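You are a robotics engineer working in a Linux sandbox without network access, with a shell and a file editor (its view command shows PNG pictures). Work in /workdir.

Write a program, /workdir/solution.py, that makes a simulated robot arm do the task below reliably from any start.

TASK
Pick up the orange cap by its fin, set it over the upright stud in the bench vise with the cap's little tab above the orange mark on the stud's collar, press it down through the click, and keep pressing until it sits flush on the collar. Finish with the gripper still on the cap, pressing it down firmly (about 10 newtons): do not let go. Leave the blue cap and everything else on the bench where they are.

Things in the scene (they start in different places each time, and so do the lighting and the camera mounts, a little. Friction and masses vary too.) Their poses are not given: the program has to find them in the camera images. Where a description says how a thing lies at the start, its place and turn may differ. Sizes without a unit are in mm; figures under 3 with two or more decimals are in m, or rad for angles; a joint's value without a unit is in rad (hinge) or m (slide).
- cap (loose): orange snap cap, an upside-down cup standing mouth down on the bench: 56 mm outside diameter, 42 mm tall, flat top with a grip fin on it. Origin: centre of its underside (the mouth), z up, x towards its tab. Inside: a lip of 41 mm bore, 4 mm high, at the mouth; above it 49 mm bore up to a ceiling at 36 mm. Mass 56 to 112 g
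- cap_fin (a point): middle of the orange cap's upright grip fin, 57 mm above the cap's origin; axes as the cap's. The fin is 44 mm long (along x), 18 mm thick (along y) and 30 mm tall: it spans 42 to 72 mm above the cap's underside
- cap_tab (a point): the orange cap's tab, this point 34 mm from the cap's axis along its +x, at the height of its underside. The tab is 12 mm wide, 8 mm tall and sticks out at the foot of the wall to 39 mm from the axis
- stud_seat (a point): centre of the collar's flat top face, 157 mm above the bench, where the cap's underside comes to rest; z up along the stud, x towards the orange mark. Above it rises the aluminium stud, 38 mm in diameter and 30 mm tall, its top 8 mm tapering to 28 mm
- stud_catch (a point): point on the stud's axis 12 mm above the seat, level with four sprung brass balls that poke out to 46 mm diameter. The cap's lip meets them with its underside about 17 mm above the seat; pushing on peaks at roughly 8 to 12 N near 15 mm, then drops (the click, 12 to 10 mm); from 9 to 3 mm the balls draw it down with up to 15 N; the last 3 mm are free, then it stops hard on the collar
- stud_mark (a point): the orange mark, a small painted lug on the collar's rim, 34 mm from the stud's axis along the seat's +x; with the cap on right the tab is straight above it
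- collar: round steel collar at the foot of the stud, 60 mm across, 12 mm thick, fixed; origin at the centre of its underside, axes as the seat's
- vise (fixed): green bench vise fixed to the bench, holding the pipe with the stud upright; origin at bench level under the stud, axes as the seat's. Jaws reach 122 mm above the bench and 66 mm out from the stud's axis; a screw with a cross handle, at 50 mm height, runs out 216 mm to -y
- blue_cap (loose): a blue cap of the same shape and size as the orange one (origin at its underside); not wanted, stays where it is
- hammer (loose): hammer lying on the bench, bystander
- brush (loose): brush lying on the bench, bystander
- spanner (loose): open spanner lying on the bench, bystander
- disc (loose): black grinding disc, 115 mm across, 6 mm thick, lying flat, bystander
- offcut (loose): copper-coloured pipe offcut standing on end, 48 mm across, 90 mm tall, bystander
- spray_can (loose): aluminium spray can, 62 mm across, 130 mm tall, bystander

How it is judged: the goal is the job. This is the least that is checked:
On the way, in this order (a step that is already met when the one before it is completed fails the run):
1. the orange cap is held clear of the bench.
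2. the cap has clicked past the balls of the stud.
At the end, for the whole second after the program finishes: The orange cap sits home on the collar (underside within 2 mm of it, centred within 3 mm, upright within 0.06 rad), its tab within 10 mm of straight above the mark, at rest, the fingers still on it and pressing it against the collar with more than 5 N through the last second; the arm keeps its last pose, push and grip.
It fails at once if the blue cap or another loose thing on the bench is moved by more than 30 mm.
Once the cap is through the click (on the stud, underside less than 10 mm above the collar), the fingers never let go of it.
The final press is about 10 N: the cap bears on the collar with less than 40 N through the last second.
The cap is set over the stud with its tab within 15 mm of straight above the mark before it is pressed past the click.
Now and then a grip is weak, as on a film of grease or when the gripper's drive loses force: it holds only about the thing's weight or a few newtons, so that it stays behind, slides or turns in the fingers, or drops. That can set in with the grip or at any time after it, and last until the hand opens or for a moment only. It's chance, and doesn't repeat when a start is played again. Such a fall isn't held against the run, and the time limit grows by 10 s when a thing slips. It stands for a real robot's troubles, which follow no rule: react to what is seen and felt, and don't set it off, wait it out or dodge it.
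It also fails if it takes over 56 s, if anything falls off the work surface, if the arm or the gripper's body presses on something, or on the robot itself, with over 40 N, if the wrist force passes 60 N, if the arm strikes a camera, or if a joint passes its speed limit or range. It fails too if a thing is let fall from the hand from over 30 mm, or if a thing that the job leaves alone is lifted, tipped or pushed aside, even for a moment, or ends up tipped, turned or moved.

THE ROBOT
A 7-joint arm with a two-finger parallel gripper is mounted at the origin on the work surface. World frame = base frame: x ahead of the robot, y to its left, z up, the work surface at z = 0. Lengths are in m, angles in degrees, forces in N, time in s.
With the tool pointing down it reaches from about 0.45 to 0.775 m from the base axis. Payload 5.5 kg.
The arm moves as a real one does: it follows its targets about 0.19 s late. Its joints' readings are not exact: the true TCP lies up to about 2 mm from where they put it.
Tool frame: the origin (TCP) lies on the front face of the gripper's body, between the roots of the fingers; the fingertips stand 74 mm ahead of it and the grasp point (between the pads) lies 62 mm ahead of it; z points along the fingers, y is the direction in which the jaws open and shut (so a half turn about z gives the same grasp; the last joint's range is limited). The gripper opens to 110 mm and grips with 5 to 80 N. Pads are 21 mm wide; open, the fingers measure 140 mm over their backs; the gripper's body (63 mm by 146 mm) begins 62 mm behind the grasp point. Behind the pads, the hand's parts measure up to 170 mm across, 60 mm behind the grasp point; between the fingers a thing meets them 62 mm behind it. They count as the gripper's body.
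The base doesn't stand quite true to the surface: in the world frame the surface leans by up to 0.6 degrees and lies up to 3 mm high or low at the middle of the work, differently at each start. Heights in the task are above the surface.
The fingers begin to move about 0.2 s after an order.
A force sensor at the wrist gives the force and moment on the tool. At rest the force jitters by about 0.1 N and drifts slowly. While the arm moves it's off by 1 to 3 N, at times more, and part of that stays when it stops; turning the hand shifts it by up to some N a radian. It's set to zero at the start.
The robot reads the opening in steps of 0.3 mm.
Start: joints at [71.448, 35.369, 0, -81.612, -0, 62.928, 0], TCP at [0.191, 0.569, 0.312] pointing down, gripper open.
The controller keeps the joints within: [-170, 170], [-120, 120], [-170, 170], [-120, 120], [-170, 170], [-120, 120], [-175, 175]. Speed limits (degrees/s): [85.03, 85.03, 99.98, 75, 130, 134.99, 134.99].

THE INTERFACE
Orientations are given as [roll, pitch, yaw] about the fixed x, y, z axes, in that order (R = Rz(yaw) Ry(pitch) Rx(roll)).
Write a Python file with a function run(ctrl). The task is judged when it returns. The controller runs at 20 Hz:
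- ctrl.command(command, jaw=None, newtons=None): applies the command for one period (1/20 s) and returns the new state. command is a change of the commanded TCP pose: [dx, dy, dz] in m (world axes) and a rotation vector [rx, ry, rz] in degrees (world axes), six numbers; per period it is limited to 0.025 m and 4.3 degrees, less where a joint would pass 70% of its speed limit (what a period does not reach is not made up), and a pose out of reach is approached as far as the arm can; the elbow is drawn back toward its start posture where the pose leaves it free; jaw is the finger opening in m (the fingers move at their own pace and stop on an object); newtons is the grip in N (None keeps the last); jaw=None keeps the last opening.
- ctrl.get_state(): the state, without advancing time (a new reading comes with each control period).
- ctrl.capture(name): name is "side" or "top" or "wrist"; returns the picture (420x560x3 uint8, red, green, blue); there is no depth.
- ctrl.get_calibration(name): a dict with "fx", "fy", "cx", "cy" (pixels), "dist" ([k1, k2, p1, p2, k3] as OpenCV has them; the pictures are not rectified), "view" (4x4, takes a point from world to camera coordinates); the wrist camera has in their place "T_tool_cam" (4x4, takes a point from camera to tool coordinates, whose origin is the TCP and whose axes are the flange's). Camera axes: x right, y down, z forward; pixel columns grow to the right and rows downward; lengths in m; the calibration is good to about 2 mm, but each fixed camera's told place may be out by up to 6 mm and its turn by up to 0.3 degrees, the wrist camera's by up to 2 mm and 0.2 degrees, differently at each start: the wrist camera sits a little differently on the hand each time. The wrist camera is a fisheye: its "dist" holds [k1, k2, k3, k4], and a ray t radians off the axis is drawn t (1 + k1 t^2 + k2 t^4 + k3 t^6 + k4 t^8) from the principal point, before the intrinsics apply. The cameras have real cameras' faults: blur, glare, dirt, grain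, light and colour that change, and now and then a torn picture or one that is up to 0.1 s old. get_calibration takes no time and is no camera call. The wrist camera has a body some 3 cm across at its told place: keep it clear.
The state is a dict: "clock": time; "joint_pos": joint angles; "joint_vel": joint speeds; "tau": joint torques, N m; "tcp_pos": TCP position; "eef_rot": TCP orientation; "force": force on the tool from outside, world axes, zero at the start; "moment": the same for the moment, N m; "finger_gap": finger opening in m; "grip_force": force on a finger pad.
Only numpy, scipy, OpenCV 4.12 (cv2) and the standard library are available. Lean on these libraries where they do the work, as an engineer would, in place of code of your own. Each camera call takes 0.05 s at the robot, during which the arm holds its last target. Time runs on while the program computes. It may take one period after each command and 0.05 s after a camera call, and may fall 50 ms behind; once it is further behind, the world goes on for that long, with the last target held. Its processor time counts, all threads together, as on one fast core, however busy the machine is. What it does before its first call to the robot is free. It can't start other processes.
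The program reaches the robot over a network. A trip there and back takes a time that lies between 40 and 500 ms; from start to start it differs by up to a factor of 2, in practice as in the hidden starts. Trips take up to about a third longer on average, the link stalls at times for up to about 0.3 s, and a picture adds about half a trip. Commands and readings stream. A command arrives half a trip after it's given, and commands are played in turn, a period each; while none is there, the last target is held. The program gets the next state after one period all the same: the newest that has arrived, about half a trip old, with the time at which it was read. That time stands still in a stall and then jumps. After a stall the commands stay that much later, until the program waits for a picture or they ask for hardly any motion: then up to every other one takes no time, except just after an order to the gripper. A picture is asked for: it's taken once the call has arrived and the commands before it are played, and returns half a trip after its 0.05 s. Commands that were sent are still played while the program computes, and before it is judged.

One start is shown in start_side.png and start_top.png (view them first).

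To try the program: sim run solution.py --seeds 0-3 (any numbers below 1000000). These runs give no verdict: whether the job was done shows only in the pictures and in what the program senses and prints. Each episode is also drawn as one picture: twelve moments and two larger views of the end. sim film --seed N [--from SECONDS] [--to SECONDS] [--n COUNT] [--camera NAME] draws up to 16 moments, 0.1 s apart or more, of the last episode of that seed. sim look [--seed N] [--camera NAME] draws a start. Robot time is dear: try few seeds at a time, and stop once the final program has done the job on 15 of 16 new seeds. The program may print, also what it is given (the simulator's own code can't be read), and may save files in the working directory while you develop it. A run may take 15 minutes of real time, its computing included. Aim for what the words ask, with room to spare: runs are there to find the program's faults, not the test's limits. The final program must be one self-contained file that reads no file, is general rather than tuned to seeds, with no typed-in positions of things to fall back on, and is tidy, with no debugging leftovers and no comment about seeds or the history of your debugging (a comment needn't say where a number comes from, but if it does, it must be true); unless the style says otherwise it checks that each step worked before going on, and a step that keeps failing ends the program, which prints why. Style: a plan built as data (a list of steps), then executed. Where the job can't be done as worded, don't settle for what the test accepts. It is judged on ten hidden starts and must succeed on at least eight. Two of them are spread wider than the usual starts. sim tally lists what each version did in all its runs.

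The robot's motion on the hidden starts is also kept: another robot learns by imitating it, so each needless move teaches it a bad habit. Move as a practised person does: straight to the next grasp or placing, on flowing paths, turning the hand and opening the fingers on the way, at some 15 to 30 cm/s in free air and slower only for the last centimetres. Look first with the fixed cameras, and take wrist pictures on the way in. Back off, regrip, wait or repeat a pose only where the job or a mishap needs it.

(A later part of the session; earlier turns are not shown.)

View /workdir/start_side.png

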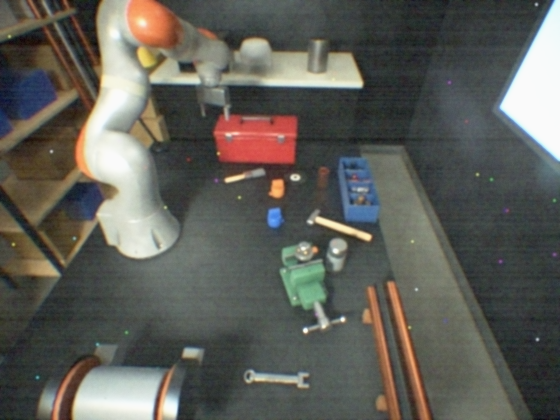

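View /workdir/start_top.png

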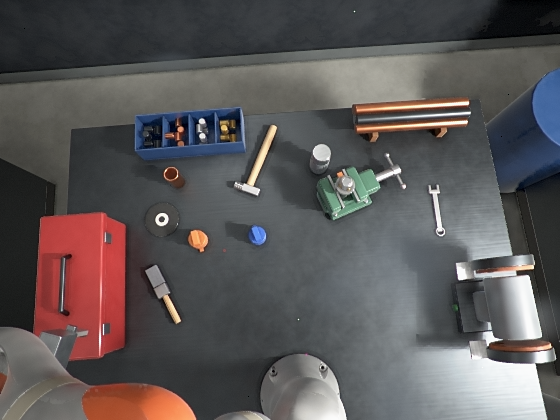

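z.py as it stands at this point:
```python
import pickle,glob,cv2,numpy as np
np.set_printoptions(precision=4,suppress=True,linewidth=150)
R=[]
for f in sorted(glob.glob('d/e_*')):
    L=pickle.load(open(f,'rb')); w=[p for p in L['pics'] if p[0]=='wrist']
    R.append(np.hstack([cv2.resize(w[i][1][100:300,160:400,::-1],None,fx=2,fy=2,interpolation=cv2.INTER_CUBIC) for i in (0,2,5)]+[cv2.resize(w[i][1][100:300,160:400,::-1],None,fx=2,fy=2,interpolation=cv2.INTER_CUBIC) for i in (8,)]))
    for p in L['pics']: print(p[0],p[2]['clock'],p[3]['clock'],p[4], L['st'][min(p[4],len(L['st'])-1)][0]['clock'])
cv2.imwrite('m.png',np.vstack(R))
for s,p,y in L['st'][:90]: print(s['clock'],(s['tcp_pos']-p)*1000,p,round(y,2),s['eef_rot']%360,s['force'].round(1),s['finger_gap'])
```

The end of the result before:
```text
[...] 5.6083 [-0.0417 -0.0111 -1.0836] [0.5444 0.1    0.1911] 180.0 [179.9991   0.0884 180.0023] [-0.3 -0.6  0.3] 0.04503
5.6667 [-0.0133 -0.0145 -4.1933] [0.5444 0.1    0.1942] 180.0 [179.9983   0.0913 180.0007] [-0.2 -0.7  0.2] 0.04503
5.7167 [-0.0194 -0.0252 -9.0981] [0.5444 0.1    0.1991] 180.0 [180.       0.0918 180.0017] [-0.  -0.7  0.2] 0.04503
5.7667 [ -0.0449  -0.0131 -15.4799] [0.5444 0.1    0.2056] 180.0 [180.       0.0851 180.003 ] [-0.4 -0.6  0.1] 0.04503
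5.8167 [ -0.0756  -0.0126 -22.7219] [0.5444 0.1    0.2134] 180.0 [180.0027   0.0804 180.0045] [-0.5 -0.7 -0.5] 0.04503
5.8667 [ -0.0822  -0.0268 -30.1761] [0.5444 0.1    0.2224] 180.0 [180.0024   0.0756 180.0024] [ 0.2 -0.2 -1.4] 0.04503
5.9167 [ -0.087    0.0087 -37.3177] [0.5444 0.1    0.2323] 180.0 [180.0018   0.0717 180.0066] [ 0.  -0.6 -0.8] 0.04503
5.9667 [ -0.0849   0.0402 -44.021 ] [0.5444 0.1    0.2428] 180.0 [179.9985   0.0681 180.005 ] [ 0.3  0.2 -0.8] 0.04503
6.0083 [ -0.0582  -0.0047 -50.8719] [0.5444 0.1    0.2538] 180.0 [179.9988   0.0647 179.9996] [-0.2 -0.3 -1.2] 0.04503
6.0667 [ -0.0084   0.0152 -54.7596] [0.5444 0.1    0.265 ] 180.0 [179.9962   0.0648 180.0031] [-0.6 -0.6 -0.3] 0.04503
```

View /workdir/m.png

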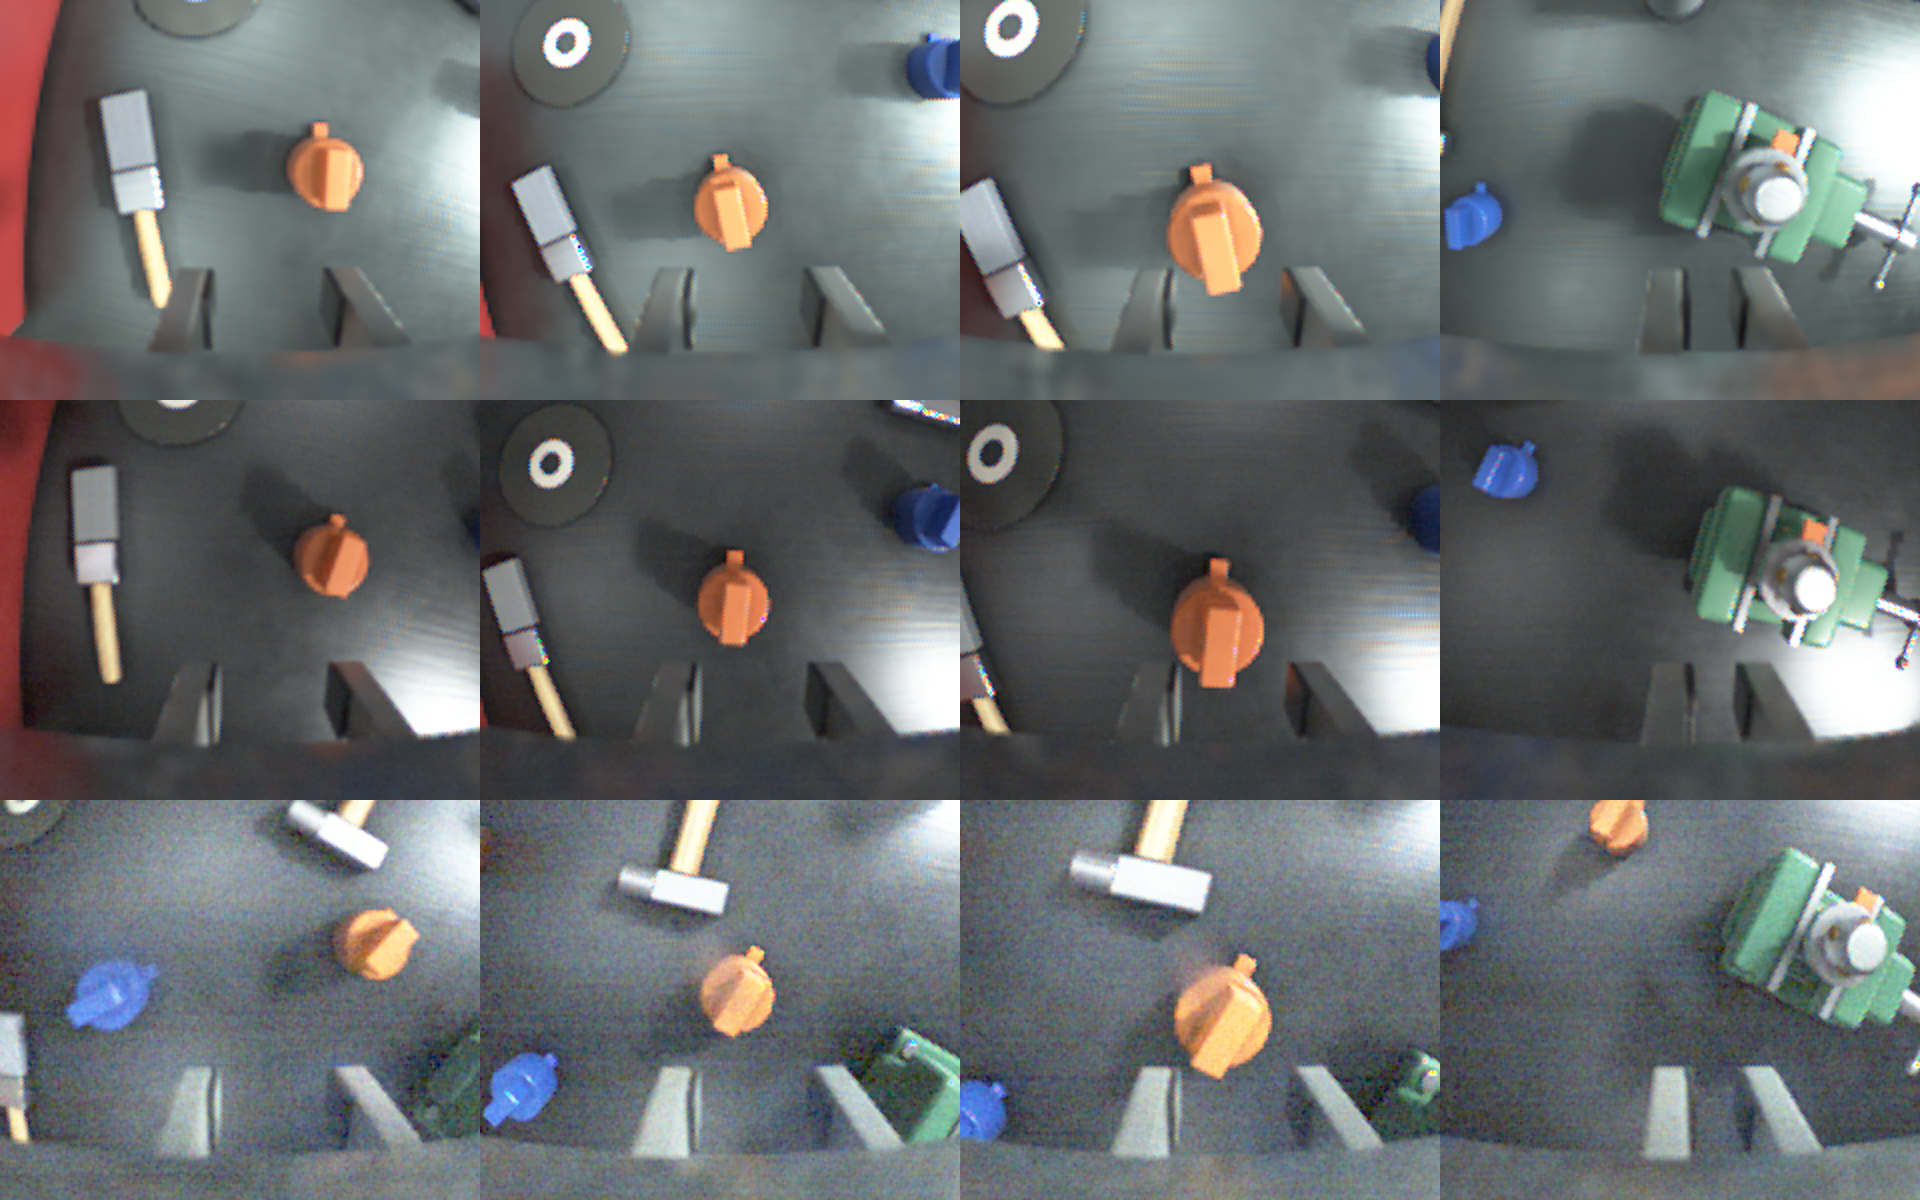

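```bash
cd /workdir; cat > z.py <<'E'
import pickle,glob,cv2,numpy as np
R=[]
for f in sorted(glob.glob('d/e_*')):
    L=pickle.load(open(f,'rb')); w=[p for p in L['pics'] if p[0]=='wrist']
    r=[]
    for i in (8,9):
        im=w[i][1]; g=cv2.GaussianBlur(im.astype('f'),(0,0),2); g=g[...,1]-(g[...,0]+g[...,2])/2; v,u=np.nonzero(g>20); u=int(np.median(u)); v=int(np.median(v))
        r.append(cv2.resize(im[v-50:v+50,u-60:u+90,::-1],None,fx=6,fy=6,interpolation=cv2.INTER_CUBIC))
    R.append(np.hstack(r))
cv2.imwrite('m.png',np.vstack(R))
E
python3 z.py
```

View /workdir/m.png

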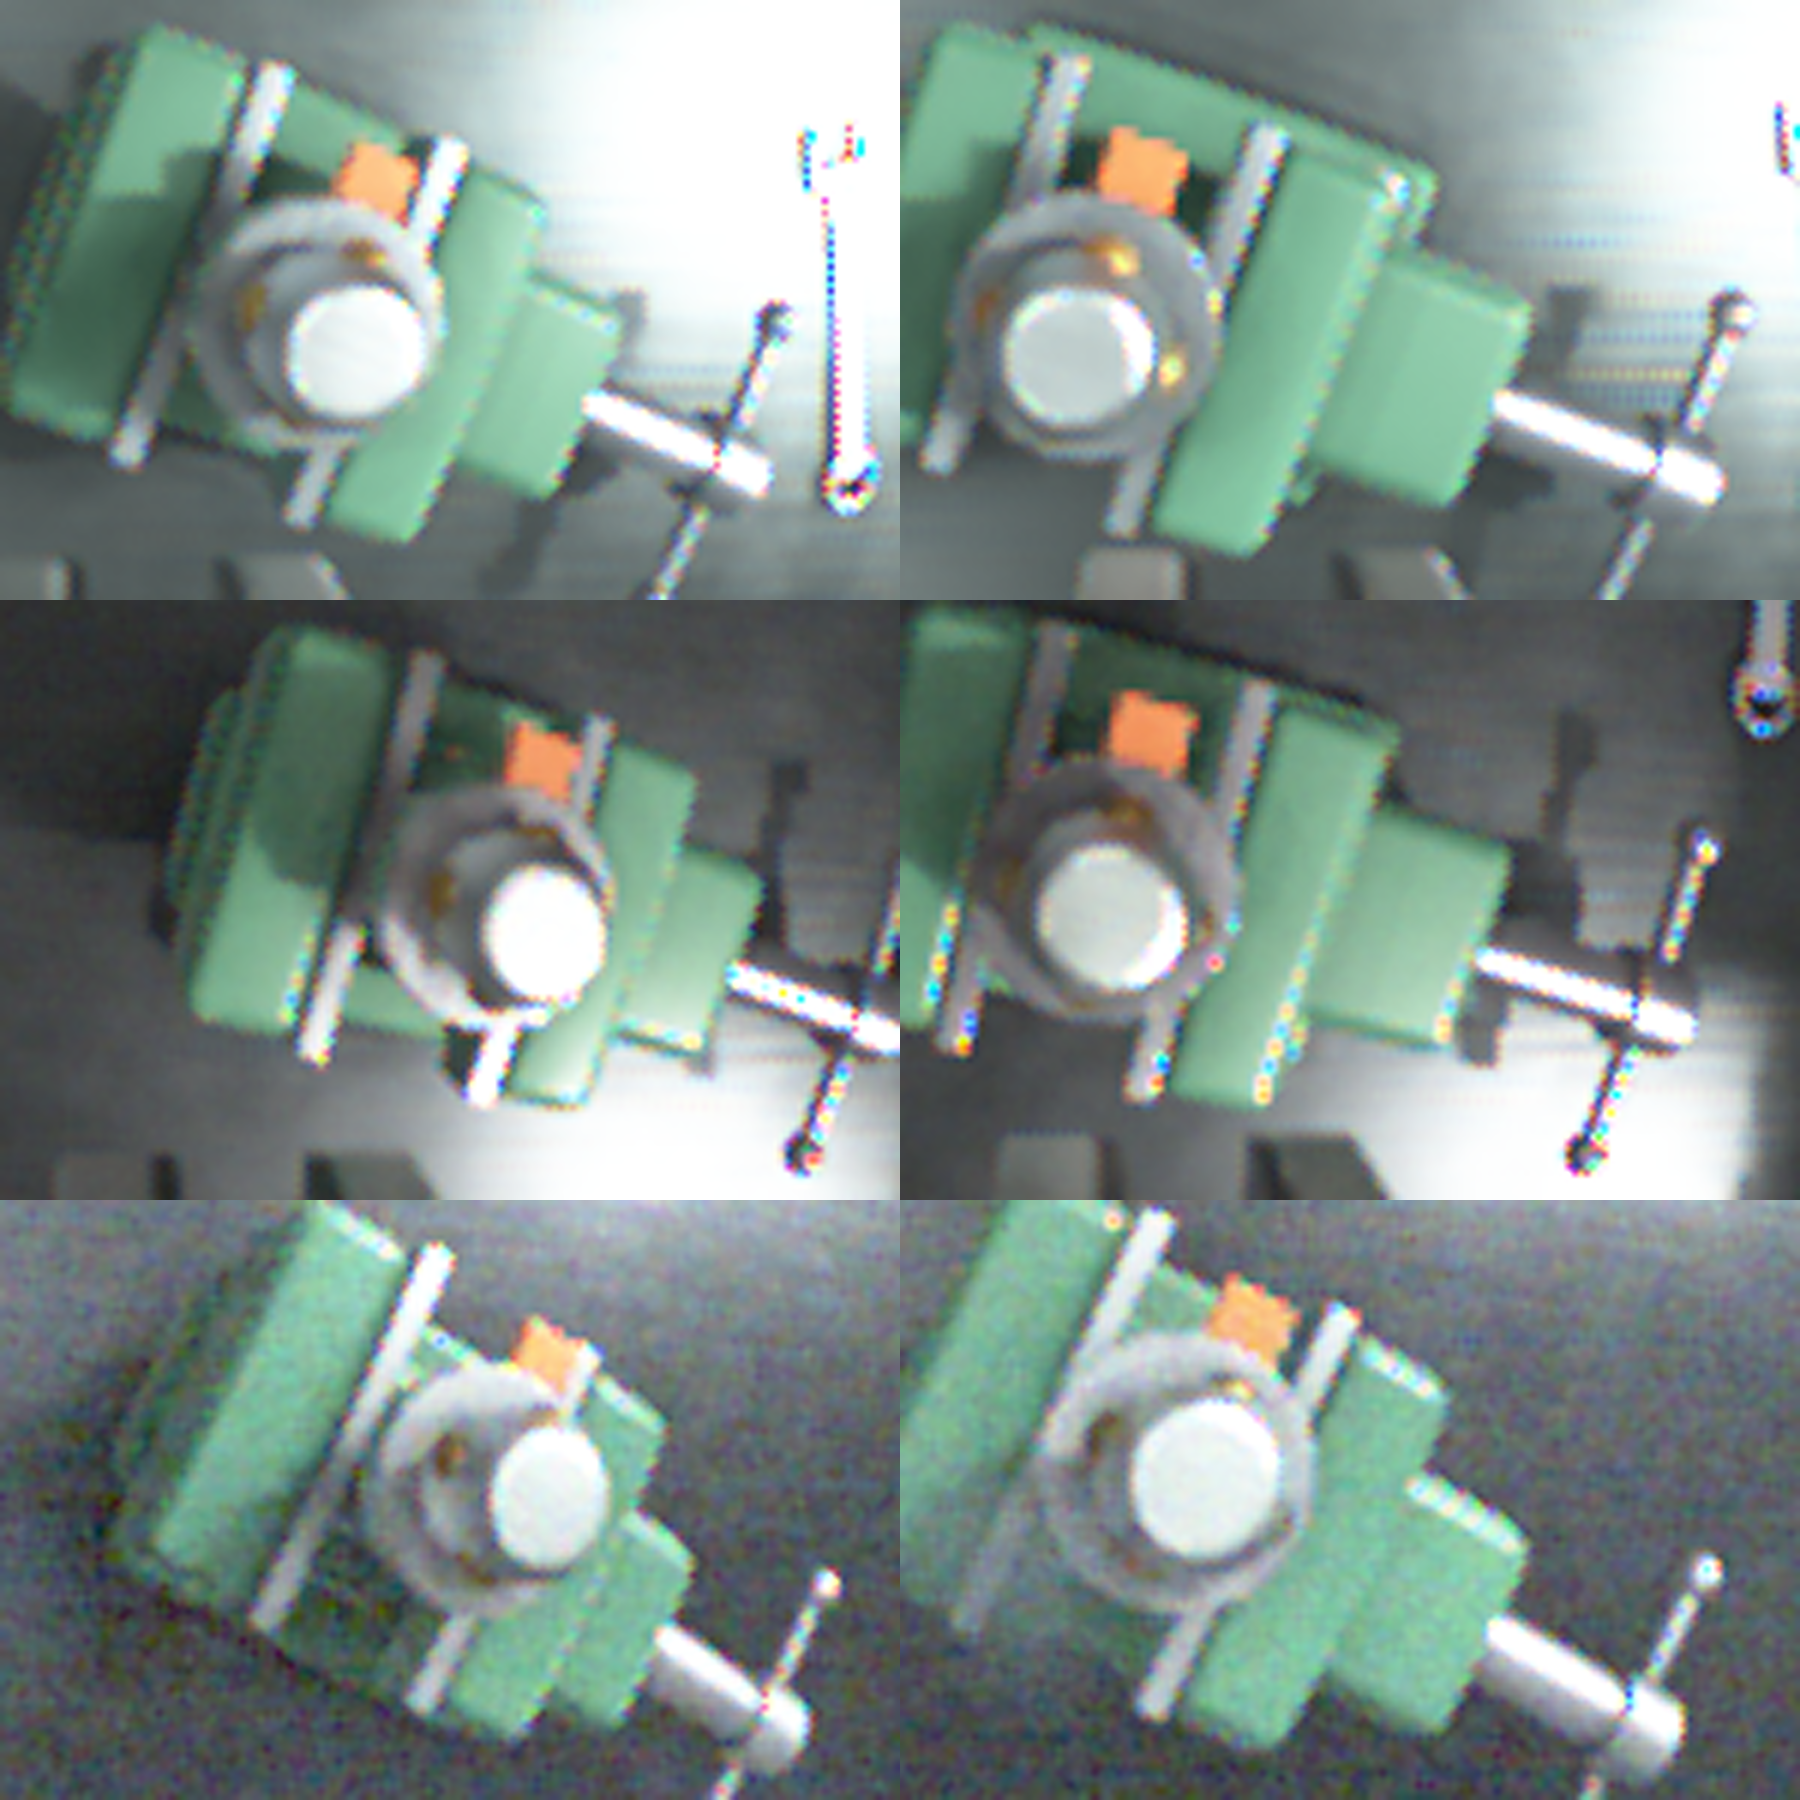

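```bash
cd /workdir; cat > z.py <<'E'
import pickle,glob,cv2,numpy as np
from scipy.spatial.transform import Rotation as Ro
from scipy.optimize import minimize
def plan(im,cal,s,c,z,half,res,yaw=0):
    T=np.eye(4);T[:3,:3]=Ro.from_euler('xyz',s['eef_rot'],degrees=True).as_matrix();T[:3,3]=s['tcp_pos'];T=T@cal['T_tool_cam']
    K=np.array([[cal['fx'],0,cal['cx']],[0,cal['fy'],cal['cy']],[0,0,1]])
    g=np.arange(-half,half,res);X,Y=np.meshgrid(g,-g);P=np.c_[X.ravel(),Y.ravel(),0*X.ravel()]@Ro.from_euler('z',yaw).as_matrix().T+[c[0],c[1],z]
    P=(P-T[:3,3])@T[:3,:3]
    uv=cv2.fisheye.projectPoints(P[None],np.zeros(3),np.zeros(3),K,cal['dist'])[0].reshape(len(g),len(g),2).astype('f')
    return cv2.remap(im,uv,None,cv2.INTER_CUBIC)
R=[]
for f,c0,yaw in zip(sorted(glob.glob('d/e_*')),[(.573,-.261),(.406,-.2),(.386,-.054)],[-22,-13,-30]):
    L=pickle.load(open(f,'rb')); w=[p for p in L['pics'] if p[0]=='wrist']; cal=L['cal']['wrist']
    for i in (6,7,8,9):
      im,s=w[i][1],w[i][3]
      p=plan(im,cal,s,c0,.187,.05,.0005).mean(2).astype('f')
      yy,xx=np.mgrid[-36:37,-36:37]; r=np.hypot(xx,yy)*.5; k=((r<14)&(r>11))*1./((r<14)&(r>11)).sum()-((r>14)&(r<17))/((r>14)&(r<17)).sum()
      q=cv2.filter2D(p,-1,k); v,u=np.unravel_index(q.argmax(),q.shape); c=np.array(c0)+[u*.0005-.05,.05-v*.0005]; print(i,c,q.max(),s['tcp_pos'],s['joint_pos'].round(1))
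    r=[]
    for z,ii in ((.122,8),(.122,9),(.157,9)):
      a=plan(w[ii][1],cal,w[ii][3],c,z,.1,1/3000,np.radians(yaw))[...,::-1].copy()
      for t in range(0,600,30): a[t,::3]=255*(t==300); a[::3,t]=255*(t==300)
      r.append(a[:600,:600])
    R.append(np.hstack(r))
cv2.imwrite('m.png',np.vstack(R))
E
python3 z.py
```

View /workdir/m.png

```text
6 [ 0.6225 -0.282 ] 40.69641 [0.51013983 0.00228935 0.34013661] [  9.6  23.1 -12.  -96.9   5.4  60.4  -4.1]
7 [ 0.5985 -0.2385] 63.944412 [ 0.56995212 -0.17105085  0.34008323] [ -9.   33.5 -11.7 -80.9   7.   66.2 -21.6]
8 [ 0.595  -0.2285] 69.16398 [ 0.57322534 -0.18129546  0.33999181] [-11.4  34.1  -9.4 -79.6   5.7  66.6 -21.5]
9 [ 0.595 -0.229] 69.293564 [ 0.57322462 -0.26126587  0.3299827 ] [-20.7  38.2  -6.3 -74.1   4.2  67.8 -27.2]
6 [ 0.429 -0.223] 85.69772 [0.42794865 0.02550037 0.34011395] [  13.4   13.2  -11.4 -110.4    3.    56.7    0.7]
7 [ 0.433 -0.201] 78.98698 [ 0.40776265 -0.11282375  0.34000563] [  -1.    12.7  -16.5 -111.2    4.3   56.5  -19.4]
8 [ 0.435 -0.192] 78.09968 [ 0.406446   -0.12062559  0.34000279] [  -2.9   12.8  -15.5 -111.1    4.1   56.5  -20.3]
9 [ 0.4355 -0.1935] 77.614586 [ 0.4064321  -0.20061509  0.32999928] [ -14.9   17.1  -13.5 -107.1    4.8   56.2  -30.5]
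6 [ 0.4275 -0.0865] 30.370525 [0.44991483 0.05575647 0.34022758] [  11.8   16.    -5.6 -106.4    1.8   57.6    5.5]
7 [ 0.4355 -0.082 ] 52.821663 [0.38868433 0.02749287 0.34005732] [   9.5    8.2   -5.9 -116.3    1.    55.5    3.1]
8 [ 0.336  -0.0235] 35.615444 [0.3855924  0.02608616 0.34000707] [   9.3    7.8   -5.9 -116.8    1.    55.4    2.9]
9 [ 0.43   -0.0785] 36.986866 [ 0.38559127 -0.0538962   0.330004  ] [   0.9    9.1   -9.7 -117.1    1.9   53.9   -9.8]
```

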